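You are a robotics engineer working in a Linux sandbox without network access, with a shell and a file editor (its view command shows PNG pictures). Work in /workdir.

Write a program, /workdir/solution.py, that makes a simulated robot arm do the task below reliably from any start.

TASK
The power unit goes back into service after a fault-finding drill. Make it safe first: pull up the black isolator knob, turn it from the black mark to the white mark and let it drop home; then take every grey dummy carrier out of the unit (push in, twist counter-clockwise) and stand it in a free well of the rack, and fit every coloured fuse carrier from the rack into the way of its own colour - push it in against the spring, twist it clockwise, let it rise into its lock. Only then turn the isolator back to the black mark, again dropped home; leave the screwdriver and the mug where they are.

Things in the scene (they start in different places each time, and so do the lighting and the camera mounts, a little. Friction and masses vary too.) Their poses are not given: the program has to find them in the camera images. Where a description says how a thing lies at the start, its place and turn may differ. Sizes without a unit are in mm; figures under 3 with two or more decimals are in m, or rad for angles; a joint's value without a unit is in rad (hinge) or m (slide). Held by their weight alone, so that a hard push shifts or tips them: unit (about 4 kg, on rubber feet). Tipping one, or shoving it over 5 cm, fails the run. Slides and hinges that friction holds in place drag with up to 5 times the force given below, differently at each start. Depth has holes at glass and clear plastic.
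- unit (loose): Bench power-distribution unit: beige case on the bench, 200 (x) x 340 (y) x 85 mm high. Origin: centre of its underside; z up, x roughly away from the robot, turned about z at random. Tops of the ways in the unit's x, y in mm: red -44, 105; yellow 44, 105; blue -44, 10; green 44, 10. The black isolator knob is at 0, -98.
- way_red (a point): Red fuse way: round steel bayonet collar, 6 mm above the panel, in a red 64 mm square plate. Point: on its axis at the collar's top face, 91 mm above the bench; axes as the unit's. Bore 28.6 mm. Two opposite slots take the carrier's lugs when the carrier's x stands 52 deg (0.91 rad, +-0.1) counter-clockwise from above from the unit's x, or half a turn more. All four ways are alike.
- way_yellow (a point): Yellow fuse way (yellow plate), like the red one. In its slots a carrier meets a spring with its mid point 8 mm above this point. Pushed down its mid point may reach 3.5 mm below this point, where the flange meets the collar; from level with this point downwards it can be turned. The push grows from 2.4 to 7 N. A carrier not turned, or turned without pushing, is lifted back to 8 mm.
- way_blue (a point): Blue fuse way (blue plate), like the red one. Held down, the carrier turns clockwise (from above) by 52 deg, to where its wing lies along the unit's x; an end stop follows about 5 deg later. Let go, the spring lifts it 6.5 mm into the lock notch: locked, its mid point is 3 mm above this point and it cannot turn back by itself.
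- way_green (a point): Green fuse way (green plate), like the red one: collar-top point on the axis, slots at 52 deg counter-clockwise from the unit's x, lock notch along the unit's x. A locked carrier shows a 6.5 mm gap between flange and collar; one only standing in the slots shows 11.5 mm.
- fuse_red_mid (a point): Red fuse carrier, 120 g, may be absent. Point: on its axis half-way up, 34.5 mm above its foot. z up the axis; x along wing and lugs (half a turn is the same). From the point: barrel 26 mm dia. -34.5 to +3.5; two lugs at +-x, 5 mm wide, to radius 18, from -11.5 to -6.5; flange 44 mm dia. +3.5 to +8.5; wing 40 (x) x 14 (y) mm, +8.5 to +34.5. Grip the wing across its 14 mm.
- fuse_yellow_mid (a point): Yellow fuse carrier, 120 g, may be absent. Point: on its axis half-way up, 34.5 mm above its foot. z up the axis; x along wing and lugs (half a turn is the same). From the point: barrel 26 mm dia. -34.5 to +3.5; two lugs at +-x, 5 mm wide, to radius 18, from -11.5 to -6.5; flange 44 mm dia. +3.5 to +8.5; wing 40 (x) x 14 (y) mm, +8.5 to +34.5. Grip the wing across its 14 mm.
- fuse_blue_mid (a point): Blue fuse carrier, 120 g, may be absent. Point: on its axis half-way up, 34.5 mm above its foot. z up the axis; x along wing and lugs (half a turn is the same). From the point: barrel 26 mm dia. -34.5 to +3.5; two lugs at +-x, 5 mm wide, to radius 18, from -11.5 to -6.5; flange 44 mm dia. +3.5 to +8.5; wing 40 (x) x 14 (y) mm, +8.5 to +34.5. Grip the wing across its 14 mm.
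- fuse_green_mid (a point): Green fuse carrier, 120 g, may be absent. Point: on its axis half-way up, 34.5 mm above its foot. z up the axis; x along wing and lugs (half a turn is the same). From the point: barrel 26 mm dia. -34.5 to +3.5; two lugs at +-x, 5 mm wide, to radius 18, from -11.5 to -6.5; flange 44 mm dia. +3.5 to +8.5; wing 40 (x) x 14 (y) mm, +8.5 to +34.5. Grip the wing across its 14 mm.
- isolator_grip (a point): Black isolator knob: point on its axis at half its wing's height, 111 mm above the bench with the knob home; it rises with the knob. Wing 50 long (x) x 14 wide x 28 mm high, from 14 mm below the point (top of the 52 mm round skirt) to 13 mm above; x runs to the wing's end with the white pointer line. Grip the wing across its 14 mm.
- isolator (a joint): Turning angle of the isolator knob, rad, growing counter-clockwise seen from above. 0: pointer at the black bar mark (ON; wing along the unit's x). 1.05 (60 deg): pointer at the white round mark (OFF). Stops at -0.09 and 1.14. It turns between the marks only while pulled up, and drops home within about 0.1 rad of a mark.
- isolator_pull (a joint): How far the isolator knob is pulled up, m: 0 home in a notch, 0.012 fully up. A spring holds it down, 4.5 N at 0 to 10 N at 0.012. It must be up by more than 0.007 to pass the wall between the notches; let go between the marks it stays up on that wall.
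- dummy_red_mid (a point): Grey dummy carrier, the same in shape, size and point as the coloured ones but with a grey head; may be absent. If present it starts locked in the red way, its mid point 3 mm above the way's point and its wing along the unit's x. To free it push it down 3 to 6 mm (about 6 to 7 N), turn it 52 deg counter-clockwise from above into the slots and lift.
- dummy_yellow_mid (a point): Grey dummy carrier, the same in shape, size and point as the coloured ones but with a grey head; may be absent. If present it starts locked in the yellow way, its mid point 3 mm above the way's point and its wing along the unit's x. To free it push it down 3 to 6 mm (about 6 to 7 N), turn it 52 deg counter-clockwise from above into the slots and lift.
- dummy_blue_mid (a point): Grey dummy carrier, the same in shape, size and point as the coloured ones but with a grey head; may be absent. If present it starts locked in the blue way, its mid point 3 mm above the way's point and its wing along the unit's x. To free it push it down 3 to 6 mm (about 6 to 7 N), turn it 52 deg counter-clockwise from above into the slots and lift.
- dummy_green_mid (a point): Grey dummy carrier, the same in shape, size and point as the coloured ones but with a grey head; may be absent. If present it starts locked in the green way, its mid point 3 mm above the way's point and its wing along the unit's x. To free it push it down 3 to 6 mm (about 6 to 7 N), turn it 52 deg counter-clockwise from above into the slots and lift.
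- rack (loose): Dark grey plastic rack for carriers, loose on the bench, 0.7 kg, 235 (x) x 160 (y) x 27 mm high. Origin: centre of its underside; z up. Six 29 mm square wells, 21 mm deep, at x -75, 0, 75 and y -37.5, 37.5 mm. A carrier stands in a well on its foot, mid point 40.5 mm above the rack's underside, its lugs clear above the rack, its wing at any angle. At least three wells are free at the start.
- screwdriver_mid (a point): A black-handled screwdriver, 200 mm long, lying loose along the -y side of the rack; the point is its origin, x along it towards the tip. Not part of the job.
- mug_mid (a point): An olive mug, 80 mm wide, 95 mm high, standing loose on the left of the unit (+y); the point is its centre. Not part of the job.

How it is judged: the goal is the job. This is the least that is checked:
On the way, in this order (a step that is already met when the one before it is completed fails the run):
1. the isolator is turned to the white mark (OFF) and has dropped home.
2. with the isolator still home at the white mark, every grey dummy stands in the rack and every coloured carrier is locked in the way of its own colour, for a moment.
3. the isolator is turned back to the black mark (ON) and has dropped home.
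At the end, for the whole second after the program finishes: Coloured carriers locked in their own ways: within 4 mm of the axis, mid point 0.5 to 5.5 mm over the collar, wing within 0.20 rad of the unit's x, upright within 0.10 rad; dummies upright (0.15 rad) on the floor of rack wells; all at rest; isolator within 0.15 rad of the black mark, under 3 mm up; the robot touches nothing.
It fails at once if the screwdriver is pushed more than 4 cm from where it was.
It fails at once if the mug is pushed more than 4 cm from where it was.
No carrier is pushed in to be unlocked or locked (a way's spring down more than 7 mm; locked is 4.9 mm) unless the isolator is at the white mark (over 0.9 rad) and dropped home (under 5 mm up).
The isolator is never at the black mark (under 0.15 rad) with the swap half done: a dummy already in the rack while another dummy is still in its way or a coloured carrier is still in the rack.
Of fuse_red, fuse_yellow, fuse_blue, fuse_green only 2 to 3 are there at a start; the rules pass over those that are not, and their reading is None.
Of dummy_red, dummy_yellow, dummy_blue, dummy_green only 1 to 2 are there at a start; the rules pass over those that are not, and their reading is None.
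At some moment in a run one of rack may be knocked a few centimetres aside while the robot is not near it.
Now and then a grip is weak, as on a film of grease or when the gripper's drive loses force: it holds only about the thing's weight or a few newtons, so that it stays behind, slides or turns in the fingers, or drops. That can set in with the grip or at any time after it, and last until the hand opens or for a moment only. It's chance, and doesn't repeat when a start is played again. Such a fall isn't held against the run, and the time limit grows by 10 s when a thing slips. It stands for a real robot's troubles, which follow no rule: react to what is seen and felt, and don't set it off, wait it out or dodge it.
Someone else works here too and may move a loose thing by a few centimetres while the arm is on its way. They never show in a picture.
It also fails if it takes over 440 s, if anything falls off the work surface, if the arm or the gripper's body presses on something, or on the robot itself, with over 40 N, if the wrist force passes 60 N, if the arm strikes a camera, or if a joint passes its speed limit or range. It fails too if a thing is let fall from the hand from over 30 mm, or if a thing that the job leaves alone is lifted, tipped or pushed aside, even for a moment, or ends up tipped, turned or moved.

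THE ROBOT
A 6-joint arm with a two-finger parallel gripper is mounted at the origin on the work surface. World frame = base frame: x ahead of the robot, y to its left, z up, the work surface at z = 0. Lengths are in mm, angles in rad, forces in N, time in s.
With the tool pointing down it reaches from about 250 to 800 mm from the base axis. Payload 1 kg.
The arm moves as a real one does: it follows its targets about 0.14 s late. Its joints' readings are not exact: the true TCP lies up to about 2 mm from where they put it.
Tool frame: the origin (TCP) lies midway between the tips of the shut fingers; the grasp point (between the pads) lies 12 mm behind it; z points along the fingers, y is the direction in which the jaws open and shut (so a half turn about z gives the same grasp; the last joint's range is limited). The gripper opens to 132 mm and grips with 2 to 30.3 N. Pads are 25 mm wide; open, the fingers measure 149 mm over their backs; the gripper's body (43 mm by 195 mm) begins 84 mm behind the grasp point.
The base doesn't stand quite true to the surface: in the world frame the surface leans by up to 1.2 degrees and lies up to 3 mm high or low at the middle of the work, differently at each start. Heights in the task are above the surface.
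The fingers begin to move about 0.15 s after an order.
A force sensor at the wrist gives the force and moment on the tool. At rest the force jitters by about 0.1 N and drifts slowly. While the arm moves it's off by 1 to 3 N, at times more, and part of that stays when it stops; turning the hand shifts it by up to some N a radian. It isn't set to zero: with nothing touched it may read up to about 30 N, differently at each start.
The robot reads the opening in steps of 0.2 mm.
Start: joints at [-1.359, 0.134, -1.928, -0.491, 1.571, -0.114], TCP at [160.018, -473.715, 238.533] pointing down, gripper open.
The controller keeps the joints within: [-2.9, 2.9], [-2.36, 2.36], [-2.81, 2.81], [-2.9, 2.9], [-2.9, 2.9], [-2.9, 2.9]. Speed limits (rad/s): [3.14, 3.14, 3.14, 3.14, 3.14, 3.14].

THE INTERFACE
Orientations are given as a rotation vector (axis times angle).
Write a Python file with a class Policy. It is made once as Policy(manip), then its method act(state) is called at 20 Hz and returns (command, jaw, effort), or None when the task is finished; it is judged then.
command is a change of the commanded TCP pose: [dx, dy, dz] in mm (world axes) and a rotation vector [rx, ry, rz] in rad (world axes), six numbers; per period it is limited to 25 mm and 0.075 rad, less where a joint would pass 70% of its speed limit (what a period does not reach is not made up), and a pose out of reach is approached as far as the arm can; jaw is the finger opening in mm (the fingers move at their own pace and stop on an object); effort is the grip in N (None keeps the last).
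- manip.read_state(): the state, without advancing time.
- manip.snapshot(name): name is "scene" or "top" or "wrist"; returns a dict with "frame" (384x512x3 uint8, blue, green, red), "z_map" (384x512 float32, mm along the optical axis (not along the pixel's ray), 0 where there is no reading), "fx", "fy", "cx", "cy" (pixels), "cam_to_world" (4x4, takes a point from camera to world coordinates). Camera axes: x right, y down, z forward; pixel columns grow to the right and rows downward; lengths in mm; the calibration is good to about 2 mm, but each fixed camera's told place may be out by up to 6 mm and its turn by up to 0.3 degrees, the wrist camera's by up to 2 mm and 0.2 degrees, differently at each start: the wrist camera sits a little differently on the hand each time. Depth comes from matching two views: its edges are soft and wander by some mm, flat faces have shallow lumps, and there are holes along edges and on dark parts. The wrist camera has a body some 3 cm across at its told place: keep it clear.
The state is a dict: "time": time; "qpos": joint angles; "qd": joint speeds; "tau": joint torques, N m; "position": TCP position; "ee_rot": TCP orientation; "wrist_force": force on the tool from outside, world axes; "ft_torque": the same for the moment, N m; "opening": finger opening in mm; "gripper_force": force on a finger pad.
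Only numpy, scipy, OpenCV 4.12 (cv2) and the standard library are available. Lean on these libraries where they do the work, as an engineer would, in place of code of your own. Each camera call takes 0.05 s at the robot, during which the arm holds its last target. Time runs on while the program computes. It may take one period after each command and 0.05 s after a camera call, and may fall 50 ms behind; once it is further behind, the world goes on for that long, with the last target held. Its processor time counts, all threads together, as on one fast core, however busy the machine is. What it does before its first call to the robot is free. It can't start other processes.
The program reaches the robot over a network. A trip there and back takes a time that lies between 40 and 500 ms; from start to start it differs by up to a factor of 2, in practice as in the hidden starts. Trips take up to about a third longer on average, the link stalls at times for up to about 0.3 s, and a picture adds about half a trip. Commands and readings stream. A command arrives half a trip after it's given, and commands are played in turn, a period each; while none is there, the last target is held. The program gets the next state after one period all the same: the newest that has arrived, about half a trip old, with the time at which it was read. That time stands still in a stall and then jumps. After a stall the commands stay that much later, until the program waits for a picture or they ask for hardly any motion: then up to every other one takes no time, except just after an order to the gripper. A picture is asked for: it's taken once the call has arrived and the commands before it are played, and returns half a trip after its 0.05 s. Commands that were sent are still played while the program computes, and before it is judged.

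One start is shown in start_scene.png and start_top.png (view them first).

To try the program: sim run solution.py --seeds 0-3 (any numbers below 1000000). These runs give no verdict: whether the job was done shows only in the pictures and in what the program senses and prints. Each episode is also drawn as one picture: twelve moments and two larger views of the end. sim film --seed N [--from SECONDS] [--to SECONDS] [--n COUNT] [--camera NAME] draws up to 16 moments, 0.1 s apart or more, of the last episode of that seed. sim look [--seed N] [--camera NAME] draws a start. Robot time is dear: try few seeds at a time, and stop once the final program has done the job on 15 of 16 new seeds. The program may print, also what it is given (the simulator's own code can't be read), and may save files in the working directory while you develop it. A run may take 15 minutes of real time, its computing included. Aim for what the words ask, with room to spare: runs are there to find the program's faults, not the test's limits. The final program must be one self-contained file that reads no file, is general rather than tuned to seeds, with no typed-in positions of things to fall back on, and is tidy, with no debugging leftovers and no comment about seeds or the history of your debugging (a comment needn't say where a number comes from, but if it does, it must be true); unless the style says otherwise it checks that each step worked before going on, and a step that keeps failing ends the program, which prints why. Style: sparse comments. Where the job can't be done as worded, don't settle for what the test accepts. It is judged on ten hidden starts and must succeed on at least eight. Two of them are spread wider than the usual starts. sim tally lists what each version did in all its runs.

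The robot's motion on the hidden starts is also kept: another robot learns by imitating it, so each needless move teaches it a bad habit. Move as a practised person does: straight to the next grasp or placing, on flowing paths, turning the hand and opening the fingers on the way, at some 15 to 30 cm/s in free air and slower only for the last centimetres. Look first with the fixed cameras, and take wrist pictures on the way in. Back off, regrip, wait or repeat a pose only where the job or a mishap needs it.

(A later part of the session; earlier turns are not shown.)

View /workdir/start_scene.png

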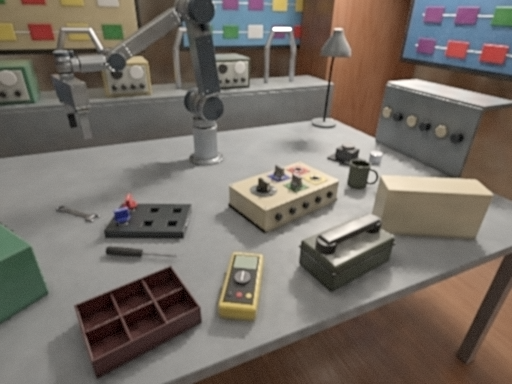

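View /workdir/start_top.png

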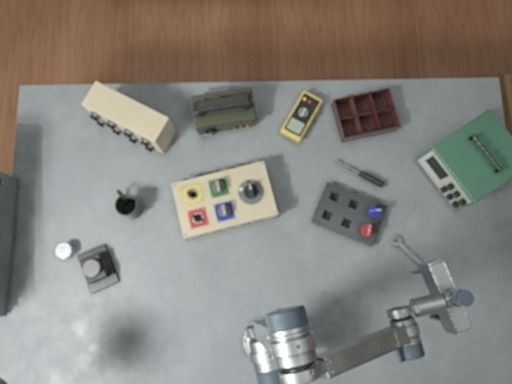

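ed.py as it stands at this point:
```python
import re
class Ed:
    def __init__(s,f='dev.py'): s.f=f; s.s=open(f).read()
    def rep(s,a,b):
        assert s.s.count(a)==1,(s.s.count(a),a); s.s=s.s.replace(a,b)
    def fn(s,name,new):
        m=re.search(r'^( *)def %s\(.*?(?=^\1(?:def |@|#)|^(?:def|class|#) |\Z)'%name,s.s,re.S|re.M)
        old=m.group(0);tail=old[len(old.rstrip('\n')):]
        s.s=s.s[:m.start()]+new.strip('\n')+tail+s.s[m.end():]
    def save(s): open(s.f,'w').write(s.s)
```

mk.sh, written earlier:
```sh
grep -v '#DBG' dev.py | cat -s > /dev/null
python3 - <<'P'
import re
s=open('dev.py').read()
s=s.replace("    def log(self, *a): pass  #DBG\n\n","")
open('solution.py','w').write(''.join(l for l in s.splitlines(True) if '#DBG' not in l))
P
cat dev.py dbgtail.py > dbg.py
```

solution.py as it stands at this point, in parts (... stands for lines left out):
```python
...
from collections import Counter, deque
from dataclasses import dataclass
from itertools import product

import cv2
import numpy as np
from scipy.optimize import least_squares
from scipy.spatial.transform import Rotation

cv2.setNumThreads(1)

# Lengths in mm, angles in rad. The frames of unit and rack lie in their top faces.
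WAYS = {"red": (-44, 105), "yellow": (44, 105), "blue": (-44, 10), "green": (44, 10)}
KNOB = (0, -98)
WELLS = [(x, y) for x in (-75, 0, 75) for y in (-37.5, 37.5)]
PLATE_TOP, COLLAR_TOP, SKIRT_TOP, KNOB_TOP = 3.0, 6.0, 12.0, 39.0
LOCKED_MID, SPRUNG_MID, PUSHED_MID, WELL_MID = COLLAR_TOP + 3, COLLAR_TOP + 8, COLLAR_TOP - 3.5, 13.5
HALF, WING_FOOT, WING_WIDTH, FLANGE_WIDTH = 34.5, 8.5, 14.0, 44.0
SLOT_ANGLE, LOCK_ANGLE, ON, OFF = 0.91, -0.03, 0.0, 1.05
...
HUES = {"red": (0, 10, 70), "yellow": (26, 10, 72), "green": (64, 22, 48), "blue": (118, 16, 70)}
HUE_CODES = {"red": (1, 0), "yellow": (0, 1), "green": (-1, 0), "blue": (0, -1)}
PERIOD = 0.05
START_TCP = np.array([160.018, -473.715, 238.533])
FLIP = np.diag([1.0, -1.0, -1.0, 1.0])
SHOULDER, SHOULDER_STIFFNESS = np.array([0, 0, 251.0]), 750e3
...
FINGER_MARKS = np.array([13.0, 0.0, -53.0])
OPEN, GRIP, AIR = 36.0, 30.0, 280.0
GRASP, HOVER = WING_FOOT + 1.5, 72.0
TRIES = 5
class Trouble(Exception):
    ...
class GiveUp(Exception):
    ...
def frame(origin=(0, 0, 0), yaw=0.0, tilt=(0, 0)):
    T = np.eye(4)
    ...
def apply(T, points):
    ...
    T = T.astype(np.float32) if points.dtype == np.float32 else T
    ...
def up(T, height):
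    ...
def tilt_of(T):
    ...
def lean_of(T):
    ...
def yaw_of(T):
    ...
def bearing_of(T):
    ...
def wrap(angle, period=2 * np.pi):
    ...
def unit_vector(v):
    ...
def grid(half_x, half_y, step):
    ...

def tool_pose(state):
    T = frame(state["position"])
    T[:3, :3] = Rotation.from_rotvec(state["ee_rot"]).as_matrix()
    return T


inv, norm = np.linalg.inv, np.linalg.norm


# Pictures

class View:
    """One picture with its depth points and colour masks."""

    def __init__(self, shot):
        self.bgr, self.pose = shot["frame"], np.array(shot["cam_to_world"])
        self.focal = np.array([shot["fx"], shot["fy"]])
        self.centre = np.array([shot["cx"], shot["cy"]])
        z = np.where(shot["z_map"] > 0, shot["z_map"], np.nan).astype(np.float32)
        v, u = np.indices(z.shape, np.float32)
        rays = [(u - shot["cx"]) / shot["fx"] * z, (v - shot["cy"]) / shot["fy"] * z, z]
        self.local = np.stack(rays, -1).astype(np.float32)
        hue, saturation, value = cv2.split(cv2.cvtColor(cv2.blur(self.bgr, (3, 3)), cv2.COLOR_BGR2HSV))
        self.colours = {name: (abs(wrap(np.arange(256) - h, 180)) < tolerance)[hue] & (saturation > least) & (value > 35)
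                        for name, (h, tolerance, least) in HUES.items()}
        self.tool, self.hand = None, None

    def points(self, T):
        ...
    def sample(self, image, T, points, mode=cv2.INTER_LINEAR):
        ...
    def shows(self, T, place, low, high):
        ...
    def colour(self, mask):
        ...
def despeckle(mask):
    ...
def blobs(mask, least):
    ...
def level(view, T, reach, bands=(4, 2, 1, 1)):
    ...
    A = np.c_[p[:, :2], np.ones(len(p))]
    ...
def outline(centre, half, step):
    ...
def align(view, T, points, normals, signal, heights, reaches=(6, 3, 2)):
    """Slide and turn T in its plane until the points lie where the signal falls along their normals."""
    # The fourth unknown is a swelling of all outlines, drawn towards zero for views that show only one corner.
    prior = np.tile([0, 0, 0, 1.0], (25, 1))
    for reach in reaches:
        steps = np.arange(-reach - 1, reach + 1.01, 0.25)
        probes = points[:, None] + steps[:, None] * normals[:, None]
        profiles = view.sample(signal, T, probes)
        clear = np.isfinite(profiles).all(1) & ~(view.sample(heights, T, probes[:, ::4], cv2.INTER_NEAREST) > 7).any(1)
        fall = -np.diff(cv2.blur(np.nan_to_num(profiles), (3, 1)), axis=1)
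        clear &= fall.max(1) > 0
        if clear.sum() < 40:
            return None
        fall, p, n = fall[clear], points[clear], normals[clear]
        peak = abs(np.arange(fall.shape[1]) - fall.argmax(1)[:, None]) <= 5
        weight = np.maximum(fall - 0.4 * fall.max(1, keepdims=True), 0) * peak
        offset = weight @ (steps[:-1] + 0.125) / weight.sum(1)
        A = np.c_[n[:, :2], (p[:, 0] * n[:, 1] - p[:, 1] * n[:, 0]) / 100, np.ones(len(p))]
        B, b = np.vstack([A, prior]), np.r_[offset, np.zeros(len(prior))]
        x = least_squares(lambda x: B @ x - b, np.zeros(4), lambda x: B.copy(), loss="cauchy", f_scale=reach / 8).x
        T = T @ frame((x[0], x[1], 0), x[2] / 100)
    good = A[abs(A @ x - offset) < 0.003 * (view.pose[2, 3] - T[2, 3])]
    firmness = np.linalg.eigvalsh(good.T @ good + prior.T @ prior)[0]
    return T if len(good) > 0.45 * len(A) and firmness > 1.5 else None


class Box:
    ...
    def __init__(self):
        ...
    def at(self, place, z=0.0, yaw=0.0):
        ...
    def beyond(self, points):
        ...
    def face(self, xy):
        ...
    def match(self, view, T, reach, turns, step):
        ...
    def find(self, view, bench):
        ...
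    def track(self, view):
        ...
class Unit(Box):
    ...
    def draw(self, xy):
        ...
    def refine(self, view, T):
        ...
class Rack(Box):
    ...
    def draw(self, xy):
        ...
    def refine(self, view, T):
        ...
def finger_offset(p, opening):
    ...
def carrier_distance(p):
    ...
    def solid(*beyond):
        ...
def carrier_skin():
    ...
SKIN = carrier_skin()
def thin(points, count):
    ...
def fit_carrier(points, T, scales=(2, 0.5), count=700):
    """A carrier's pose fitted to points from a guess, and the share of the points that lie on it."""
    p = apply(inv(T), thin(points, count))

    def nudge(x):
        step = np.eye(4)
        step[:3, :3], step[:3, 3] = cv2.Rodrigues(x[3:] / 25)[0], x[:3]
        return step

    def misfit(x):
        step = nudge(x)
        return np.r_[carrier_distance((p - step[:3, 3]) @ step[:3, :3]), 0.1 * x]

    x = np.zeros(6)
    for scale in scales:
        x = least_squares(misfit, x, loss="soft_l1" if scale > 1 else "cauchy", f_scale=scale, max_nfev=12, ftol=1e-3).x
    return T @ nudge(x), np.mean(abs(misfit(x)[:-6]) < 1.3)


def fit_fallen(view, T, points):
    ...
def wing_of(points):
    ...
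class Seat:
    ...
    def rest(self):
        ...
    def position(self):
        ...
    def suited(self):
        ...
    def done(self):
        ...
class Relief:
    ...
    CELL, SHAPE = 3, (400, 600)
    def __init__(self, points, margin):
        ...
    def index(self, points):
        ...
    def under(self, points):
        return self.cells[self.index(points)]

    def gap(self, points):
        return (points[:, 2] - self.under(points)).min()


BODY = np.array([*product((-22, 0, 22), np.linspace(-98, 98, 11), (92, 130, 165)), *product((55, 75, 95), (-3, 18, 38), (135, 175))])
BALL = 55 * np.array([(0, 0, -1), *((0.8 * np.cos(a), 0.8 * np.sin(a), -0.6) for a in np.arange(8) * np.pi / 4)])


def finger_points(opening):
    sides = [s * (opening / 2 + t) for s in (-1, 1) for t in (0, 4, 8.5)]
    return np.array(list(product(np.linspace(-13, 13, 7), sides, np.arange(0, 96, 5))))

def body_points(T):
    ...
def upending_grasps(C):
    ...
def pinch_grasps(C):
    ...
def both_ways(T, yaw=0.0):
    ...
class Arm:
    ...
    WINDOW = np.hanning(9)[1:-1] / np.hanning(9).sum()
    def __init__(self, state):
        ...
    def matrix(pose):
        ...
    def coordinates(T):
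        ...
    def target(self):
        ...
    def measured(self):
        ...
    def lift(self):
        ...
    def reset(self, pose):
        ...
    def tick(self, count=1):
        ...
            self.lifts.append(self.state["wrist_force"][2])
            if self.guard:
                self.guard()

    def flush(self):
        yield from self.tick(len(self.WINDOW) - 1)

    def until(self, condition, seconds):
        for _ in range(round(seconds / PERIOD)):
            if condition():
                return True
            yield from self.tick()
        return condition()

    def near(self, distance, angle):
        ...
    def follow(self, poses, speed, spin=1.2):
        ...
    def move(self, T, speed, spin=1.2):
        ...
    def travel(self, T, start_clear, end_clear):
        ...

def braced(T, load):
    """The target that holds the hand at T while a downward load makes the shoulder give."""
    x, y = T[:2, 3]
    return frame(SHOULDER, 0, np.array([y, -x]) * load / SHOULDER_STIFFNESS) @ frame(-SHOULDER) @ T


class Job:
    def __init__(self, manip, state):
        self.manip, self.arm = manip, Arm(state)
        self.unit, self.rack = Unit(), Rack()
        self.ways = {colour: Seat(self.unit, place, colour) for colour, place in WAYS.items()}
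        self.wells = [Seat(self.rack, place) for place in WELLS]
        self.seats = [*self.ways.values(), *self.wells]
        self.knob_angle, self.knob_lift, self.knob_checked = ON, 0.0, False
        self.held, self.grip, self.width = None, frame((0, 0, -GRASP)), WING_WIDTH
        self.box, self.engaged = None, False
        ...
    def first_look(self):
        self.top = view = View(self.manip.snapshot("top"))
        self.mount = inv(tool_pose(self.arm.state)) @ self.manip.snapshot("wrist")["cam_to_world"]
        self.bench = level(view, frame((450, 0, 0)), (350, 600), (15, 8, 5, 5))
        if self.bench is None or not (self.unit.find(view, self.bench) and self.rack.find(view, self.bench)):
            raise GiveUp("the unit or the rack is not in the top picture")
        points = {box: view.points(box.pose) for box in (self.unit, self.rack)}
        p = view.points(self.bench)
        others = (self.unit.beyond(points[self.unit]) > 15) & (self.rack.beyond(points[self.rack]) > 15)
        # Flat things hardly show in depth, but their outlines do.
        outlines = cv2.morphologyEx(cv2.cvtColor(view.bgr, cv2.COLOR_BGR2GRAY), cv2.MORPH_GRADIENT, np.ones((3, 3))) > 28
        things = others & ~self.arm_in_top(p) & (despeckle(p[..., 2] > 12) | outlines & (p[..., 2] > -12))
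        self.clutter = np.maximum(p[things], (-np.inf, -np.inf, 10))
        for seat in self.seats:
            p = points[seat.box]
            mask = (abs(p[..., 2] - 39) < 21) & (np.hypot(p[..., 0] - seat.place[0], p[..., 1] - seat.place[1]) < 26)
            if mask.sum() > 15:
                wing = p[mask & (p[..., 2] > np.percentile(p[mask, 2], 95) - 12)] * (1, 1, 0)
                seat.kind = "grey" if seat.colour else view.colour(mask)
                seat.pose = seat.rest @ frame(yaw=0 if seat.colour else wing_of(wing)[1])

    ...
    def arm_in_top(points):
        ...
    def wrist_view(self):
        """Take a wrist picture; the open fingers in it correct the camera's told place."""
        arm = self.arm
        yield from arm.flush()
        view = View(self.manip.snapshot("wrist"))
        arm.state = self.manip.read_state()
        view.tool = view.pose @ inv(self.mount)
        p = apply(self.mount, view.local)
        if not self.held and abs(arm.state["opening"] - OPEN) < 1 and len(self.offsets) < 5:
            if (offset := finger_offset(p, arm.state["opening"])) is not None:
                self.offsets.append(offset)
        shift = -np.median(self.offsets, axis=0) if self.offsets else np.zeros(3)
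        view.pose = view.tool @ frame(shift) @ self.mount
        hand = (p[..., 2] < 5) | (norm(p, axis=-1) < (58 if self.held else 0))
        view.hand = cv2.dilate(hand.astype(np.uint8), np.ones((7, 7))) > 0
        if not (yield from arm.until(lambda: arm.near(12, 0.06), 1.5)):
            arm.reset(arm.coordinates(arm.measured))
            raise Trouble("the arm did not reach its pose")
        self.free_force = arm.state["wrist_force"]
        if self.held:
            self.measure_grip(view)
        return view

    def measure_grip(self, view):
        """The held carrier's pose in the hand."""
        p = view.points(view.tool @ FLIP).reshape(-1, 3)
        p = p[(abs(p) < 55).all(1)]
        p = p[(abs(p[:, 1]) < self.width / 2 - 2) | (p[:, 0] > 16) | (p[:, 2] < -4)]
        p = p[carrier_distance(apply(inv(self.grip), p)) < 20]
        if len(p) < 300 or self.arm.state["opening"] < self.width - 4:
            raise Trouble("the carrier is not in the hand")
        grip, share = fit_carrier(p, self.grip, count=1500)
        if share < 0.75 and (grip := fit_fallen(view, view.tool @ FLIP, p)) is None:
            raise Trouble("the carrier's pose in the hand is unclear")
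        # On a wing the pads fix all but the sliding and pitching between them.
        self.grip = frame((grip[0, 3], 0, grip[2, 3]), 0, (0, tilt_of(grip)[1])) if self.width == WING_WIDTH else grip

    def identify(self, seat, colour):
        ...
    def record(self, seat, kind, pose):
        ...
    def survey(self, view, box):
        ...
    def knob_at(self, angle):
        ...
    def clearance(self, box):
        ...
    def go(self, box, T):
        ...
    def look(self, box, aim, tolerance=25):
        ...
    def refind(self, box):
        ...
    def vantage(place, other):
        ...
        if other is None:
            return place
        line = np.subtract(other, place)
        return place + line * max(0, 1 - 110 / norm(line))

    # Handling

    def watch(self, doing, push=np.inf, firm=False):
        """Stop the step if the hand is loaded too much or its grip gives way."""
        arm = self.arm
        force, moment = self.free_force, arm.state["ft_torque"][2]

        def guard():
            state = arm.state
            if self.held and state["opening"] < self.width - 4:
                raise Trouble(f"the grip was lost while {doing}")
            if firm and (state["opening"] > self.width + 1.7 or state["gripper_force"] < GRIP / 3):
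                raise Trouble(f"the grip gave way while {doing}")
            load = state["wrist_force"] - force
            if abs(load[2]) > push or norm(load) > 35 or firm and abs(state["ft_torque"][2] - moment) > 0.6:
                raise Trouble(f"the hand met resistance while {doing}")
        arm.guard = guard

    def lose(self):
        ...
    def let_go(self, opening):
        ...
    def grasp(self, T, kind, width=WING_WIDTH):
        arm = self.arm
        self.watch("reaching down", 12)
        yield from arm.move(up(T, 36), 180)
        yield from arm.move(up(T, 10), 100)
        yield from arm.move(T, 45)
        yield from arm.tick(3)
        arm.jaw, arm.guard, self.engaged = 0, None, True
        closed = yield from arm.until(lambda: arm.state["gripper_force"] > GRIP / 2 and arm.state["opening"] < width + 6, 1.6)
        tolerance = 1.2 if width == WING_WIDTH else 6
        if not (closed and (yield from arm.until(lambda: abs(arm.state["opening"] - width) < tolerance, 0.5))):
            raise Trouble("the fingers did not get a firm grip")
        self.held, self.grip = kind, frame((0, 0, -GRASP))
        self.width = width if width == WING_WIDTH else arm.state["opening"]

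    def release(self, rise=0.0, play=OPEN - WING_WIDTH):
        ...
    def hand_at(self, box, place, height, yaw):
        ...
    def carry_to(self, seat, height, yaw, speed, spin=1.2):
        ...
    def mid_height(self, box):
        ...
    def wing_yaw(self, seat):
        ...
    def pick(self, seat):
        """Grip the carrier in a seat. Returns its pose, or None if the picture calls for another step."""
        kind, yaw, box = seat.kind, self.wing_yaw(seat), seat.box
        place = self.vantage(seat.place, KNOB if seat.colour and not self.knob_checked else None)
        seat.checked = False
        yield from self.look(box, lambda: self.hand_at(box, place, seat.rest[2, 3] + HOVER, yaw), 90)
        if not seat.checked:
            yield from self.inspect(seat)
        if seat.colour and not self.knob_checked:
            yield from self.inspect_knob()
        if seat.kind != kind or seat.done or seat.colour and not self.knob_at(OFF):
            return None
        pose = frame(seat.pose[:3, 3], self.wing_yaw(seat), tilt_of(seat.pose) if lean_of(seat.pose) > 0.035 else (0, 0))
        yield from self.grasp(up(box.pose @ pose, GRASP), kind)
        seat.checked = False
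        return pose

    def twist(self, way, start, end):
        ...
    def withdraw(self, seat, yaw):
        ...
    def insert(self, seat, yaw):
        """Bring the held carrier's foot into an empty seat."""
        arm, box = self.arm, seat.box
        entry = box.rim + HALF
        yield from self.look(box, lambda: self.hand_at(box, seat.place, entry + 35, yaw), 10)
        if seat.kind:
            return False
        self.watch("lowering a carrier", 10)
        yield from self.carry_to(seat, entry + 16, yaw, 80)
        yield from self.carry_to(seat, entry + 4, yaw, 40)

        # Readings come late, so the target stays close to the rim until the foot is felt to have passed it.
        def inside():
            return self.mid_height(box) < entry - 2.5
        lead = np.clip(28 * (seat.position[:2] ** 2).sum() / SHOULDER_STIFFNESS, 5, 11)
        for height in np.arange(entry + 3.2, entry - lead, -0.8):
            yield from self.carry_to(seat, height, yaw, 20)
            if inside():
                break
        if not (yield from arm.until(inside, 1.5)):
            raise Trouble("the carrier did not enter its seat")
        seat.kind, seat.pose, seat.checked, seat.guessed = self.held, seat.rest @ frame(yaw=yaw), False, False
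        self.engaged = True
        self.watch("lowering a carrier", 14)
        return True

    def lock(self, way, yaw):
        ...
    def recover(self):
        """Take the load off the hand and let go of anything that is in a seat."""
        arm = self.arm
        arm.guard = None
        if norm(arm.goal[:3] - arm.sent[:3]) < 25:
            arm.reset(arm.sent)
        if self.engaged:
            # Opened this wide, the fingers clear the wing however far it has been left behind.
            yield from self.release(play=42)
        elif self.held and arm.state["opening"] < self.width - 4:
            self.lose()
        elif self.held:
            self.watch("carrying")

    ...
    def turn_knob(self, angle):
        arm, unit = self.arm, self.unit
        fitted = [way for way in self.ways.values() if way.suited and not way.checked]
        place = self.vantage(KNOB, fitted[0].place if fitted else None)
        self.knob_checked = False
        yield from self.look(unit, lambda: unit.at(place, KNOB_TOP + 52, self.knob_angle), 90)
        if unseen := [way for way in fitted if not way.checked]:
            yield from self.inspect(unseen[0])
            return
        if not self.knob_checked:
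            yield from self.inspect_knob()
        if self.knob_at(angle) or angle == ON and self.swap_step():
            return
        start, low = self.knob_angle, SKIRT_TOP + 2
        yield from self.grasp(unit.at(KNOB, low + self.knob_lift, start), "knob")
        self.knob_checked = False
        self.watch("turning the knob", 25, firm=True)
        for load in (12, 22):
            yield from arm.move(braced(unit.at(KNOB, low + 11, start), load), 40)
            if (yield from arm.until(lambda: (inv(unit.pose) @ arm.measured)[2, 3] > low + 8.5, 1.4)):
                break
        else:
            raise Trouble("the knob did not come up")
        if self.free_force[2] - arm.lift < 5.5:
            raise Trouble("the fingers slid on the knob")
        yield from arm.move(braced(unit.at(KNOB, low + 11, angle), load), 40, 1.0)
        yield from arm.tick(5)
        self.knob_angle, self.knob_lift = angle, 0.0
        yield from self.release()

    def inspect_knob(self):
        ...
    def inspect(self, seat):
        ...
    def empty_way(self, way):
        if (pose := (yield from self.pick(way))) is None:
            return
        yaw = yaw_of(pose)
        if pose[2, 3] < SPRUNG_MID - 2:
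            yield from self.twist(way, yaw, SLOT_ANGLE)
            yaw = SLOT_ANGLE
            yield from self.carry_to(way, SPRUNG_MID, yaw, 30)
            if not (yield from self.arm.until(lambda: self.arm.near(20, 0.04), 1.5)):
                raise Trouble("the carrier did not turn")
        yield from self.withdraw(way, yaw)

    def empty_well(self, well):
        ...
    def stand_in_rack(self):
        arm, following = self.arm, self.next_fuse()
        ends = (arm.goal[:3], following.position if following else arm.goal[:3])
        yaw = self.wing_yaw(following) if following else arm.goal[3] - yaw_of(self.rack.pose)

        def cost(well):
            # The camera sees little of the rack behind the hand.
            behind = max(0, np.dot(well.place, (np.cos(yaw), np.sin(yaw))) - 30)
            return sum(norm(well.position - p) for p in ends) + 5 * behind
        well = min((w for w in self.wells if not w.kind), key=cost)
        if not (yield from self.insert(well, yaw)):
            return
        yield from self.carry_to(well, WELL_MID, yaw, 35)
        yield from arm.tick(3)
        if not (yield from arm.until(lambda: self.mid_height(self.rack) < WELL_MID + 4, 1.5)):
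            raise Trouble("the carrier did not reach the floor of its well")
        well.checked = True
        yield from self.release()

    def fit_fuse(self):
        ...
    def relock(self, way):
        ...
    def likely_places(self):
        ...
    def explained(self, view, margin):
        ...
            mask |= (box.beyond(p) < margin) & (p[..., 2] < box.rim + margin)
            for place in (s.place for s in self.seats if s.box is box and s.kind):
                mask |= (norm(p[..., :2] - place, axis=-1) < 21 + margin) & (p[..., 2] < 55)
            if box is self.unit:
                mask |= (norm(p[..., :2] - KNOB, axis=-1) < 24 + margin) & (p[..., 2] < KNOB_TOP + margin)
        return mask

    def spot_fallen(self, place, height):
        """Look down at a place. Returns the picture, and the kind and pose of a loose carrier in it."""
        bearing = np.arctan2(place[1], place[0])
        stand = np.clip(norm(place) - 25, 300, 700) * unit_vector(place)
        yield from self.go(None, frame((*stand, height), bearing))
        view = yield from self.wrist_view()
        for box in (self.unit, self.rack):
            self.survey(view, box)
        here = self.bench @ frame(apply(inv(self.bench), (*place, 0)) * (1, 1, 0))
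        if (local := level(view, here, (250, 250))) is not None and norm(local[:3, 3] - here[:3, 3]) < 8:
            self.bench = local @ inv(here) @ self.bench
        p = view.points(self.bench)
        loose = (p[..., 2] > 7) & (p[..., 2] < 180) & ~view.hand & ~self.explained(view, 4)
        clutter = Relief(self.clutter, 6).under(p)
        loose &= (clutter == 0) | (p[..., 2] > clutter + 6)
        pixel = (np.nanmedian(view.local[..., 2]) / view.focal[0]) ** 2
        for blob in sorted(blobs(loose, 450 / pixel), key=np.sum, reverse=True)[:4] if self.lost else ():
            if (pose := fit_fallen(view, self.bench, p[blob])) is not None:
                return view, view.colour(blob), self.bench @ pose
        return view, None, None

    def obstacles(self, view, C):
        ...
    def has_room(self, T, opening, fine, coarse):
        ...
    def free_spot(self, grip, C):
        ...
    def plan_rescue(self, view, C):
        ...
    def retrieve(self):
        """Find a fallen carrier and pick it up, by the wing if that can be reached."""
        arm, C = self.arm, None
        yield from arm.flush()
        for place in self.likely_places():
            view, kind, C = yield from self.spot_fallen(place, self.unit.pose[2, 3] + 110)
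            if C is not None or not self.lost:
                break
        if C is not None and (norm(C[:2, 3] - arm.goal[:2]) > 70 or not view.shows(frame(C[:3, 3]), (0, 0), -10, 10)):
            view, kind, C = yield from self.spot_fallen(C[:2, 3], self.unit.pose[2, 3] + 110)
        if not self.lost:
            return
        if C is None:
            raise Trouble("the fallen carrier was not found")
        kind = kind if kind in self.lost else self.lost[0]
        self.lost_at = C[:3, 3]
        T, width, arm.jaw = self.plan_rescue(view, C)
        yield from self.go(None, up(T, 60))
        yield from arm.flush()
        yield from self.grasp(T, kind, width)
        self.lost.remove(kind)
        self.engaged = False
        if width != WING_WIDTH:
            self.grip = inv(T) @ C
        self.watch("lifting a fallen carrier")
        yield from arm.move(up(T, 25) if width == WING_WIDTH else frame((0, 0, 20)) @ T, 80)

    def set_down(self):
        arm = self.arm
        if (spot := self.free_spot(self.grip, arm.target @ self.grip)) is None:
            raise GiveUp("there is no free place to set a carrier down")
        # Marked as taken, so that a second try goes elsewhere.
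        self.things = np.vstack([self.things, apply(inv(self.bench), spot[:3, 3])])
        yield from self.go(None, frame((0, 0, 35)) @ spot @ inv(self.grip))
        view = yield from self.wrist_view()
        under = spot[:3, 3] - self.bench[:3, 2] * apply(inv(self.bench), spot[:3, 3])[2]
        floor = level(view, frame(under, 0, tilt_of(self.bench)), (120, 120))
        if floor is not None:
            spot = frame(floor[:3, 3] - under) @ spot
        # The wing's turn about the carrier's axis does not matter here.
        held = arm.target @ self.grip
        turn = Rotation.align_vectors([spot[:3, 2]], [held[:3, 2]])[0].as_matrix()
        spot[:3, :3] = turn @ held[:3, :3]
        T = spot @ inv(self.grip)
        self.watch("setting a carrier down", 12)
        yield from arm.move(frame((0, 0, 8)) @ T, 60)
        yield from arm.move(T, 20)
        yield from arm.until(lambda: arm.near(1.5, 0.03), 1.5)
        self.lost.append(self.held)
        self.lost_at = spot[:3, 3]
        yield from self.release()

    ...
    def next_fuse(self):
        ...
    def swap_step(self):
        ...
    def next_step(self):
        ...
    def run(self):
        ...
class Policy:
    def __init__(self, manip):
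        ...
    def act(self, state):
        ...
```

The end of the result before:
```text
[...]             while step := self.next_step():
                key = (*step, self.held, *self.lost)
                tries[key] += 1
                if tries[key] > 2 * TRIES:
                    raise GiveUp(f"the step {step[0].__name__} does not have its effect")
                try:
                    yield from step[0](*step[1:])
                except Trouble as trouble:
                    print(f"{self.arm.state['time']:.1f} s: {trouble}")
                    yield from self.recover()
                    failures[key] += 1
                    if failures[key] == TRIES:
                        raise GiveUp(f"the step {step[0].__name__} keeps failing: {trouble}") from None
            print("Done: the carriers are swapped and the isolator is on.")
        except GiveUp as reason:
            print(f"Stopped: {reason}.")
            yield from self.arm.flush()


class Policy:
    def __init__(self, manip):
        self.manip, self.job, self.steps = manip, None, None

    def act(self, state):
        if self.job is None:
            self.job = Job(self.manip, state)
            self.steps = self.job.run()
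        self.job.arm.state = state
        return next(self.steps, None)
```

```bash
cd /workdir; python3 - <<'E'
from ed import Ed
e=Ed()
e.rep('def watch(self, doing, push=np.inf, firm=False):','def watch(self, doing, push=None, firm=False):')
e.rep('''            if abs(load[2]) > push or norm(load) > 35 or firm and abs(state["ft_torque"][2] - moment) > 0.6:
''','''            jammed = firm and abs(state["ft_torque"][2] - moment) > 0.6
            if jammed or push and (abs(load[2]) > push or norm(load) > 35):
''')
e.rep("TRIES = 5\n","TRIES, PATIENCE = 5, 2.0\n")
e.rep("def until(self, condition, seconds):","def until(self, condition, seconds=PATIENCE):")
e.s=e.s.replace("arm.near(12, 0.06), 1.5)","arm.near(12, 0.06))").replace("< width + 6, 1.6)","< width + 6)").replace("until(inside, 1.5)","until(inside)").replace("low + 8.5, 1.4)","low + 8.5)").replace("near(20, 0.04), 1.5)","near(20, 0.04))").replace("WELL_MID + 4, 1.5)","WELL_MID + 4)").replace("near(1.5, 0.03), 1.5)","near(1.5, 0.03))")
e.rep("\n\ninv, norm = np.linalg.inv, np.linalg.norm\n\n","\n")
e.rep("cv2.setNumThreads(1)\n","cv2.setNumThreads(1)\ninv, norm = np.linalg.inv, np.linalg.norm\n")
e.rep('''        self.colours = {name: (abs(wrap(np.arange(256) - h, 180)) < tolerance)[hue] & (saturation > least) & (value > 35)
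                        for name, (h, tolerance, least) in HUES.items()}
''','''        lit = value > 35
        self.colours = {name: (abs(wrap(np.arange(256) - h, 180)) < tolerance)[hue] & (saturation > least) & lit
                        for name, (h, tolerance, least) in HUES.items()}
''')
e.rep('''        clear = np.isfinite(profiles).all(1) & ~(view.sample(heights, T, probes[:, ::4], cv2.INTER_NEAREST) > 7).any(1)
''','''        covered = view.sample(heights, T, probes[:, ::4], cv2.INTER_NEAREST) > 7
        clear = np.isfinite(profiles).all(1) & ~covered.any(1)
''')
e.rep('''        x = least_squares(misfit, x, loss="soft_l1" if scale > 1 else "cauchy", f_scale=scale, max_nfev=12, ftol=1e-3).x
''','''        loss = "soft_l1" if scale > 1 else "cauchy"
        x = least_squares(misfit, x, loss=loss, f_scale=scale, max_nfev=12, ftol=1e-3).x
''')
e.rep('''(92, 130, 165)), *product((55''','''(92, 130, 165)),
                 *product((55''')
e.rep('''        outlines = cv2.morphologyEx(cv2.cvtColor(view.bgr, cv2.COLOR_BGR2GRAY), cv2.MORPH_GRADIENT, np.ones((3, 3))) > 28
''','''        grey = cv2.cvtColor(view.bgr, cv2.COLOR_BGR2GRAY)
        outlines = cv2.morphologyEx(grey, cv2.MORPH_GRADIENT, np.ones((3, 3))) > 28
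''')
e.rep('''        # On a wing the pads fix all but the sliding and pitching between them.
        self.grip = frame((grip[0, 3], 0, grip[2, 3]), 0, (0, tilt_of(grip)[1])) if self.width == WING_WIDTH else grip
''','''        if self.width == WING_WIDTH:
            # On a wing the pads fix all but the sliding and pitching between them.
            grip = frame((grip[0, 3], 0, grip[2, 3]), 0, (0, tilt_of(grip)[1]))
        self.grip = grip
''')
e.rep('''        closed = yield from arm.until(lambda: arm.state["gripper_force"] > GRIP / 2 and arm.state["opening"] < width + 6)
        tolerance = 1.2 if width == WING_WIDTH else 6
        if not (closed and (yield from arm.until(lambda: abs(arm.state["opening"] - width) < tolerance, 0.5))):
''','''        tolerance = 1.2 if width == WING_WIDTH else 6

        def closed():
            return arm.state["gripper_force"] > GRIP / 2 and abs(arm.state["opening"] - width) < tolerance
        if not (yield from arm.until(closed)):
''')
e.rep('''        pose = frame(seat.pose[:3, 3], self.wing_yaw(seat), tilt_of(seat.pose) if lean_of(seat.pose) > 0.035 else (0, 0))
''','''        tilt = tilt_of(seat.pose) if lean_of(seat.pose) > 0.035 else (0, 0)
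        pose = frame(seat.pose[:3, 3], self.wing_yaw(seat), tilt)
''')
e.rep('''        if self.held:
            return (self.fit_fuse,) if self.held in self.ways and not self.ways[self.held].kind else (self.stand_in_rack,)
''','''        if self.held in self.ways and not self.ways[self.held].kind:
            return (self.fit_fuse,)
        if self.held:
            return (self.stand_in_rack,)
''')
e.rep('''        if C is not None and (norm(C[:2, 3] - arm.goal[:2]) > 70 or not view.shows(frame(C[:3, 3]), (0, 0), -10, 10)):
            view, kind, C = yield from self.spot_fallen(C[:2, 3], self.unit.pose[2, 3] + 110)
''','''        if C is not None and (norm(C[:2, 3] - arm.goal[:2]) > 70 or not view.shows(frame(C[:3, 3]), (0, 0), -10, 10)):
            view, kind, C = yield from self.spot_fallen(C[:2, 3])
''')
e.rep("self.spot_fallen(place, self.unit.pose[2, 3] + 110)","self.spot_fallen(place)")
e.rep("def spot_fallen(self, place, height):","def spot_fallen(self, place):")
e.rep("frame((*stand, height), bearing)","frame((*stand, self.unit.pose[2, 3] + 110), bearing)")
e.rep("        # The wing's turn about the carrier's axis does not matter here.\n","        # Only the carrier's axis is corrected, not its turn about it.\n")
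e.rep('''class Job:
''','''class Job:
    """What is known of the scene, and the steps of the job as generators of commands."""

''')
e.save()
E
sh mk.sh; awk 'length>122{print FILENAME": "FNR}' solution.py; sim run solution.py --seeds 100-107
```

```text
seed 100: ran (72.18 s, 1.39 s of it while the program computed)
  peaks (forces smoothed over 0.04 s; joint_speed as a share of its limit): {'wrist_N': 15.94, 'joint_speed': 0.45}; upsets: ['rack knocked at 28.3 s']
  printed:
    Done: the carriers are swapped and the isolator is on.
seed 101: ran (60.85 s, 1.13 s of it while the program computed)
  peaks (forces smoothed over 0.04 s; joint_speed as a share of its limit): {'wrist_N': 15.8, 'joint_speed': 0.44}; upsets: ['rack knocked at 32.3 s']
  printed:
    Done: the carriers are swapped and the isolator is on.
seed 102: ran (61.62 s, 1.44 s of it while the program computed)
  peaks (forces smoothed over 0.04 s; joint_speed as a share of its limit): {'wrist_N': 17.25, 'joint_speed': 0.45}; upsets: ['rack knocked at 55.1 s']
  printed:
    Done: the carriers are swapped and the isolator is on.
seed 103: ran (79.7 s, 1.73 s of it while the program computed)
  peaks (forces smoothed over 0.04 s; joint_speed as a share of its limit): {'wrist_N': 15.79, 'joint_speed': 0.46}; upsets: ['rack knocked at 35.3 s']
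  printed:
    Done: the carriers are swapped and the isolator is on.
seed 104: ran (71.28 s, 1.36 s of it while the program computed)
  peaks (forces smoothed over 0.04 s; joint_speed as a share of its limit): {'wrist_N': 26.1, 'joint_speed': 0.42}; upsets: ['rack knocked at 29.8 s']
  printed:
    Done: the carriers are swapped and the isolator is on.
seed 105: ran (84.03 s, 1.76 s of it while the program computed)
  peaks (forces smoothed over 0.04 s; joint_speed as a share of its limit): {'wrist_N': 19.92, 'joint_speed': 0.44}; upsets: ['rack knocked at 47.3 s']
  printed:
    39.6 s: the grip gave way while turning a carrier
    57.5 s: the grip gave way while lifting a carrier
    61.3 s: the grip gave way while lifting a carrier
    Done: the carriers are swapped and the isolator is on.
seed 106: ran (67.68 s, 1.43 s of it while the program computed)
  peaks (forces smoothed over 0.04 s; joint_speed as a share of its limit): {'wrist_N': 15.06, 'joint_speed': 0.44}; upsets: ['rack knocked at 52.4 s']
  printed:
    Done: the carriers are swapped and the isolator is on.
seed 107: ran (65.35 s, 1.29 s of it while the program computed)
  peaks (forces smoothed over 0.04 s; joint_speed as a share of its limit): {'wrist_N': 33.14, 'joint_speed': 0.45}; upsets: ['rack knocked at 18.8 s']
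  printed:
    55.3 s: the hand met resistance while turning the knob
    Done: the carriers are swapped and the isolator is on.
seed 100 drawn, picture: /workdir/pics/film_34_100.png
seed 101 drawn, picture: /workdir/pics/film_34_101.png
seed 102 drawn, picture: /workdir/pics/film_34_102.png
seed 103 drawn, picture: /workdir/pics/film_34_103.png
seed 104 drawn, picture: /workdir/pics/film_34_104.png
seed 105 drawn, picture: /workdir/pics/film_34_105.png
seed 106 drawn, picture: /workdir/pics/film_34_106.png
seed 107 drawn, picture: /workdir/pics/film_34_107.png
8 run
```

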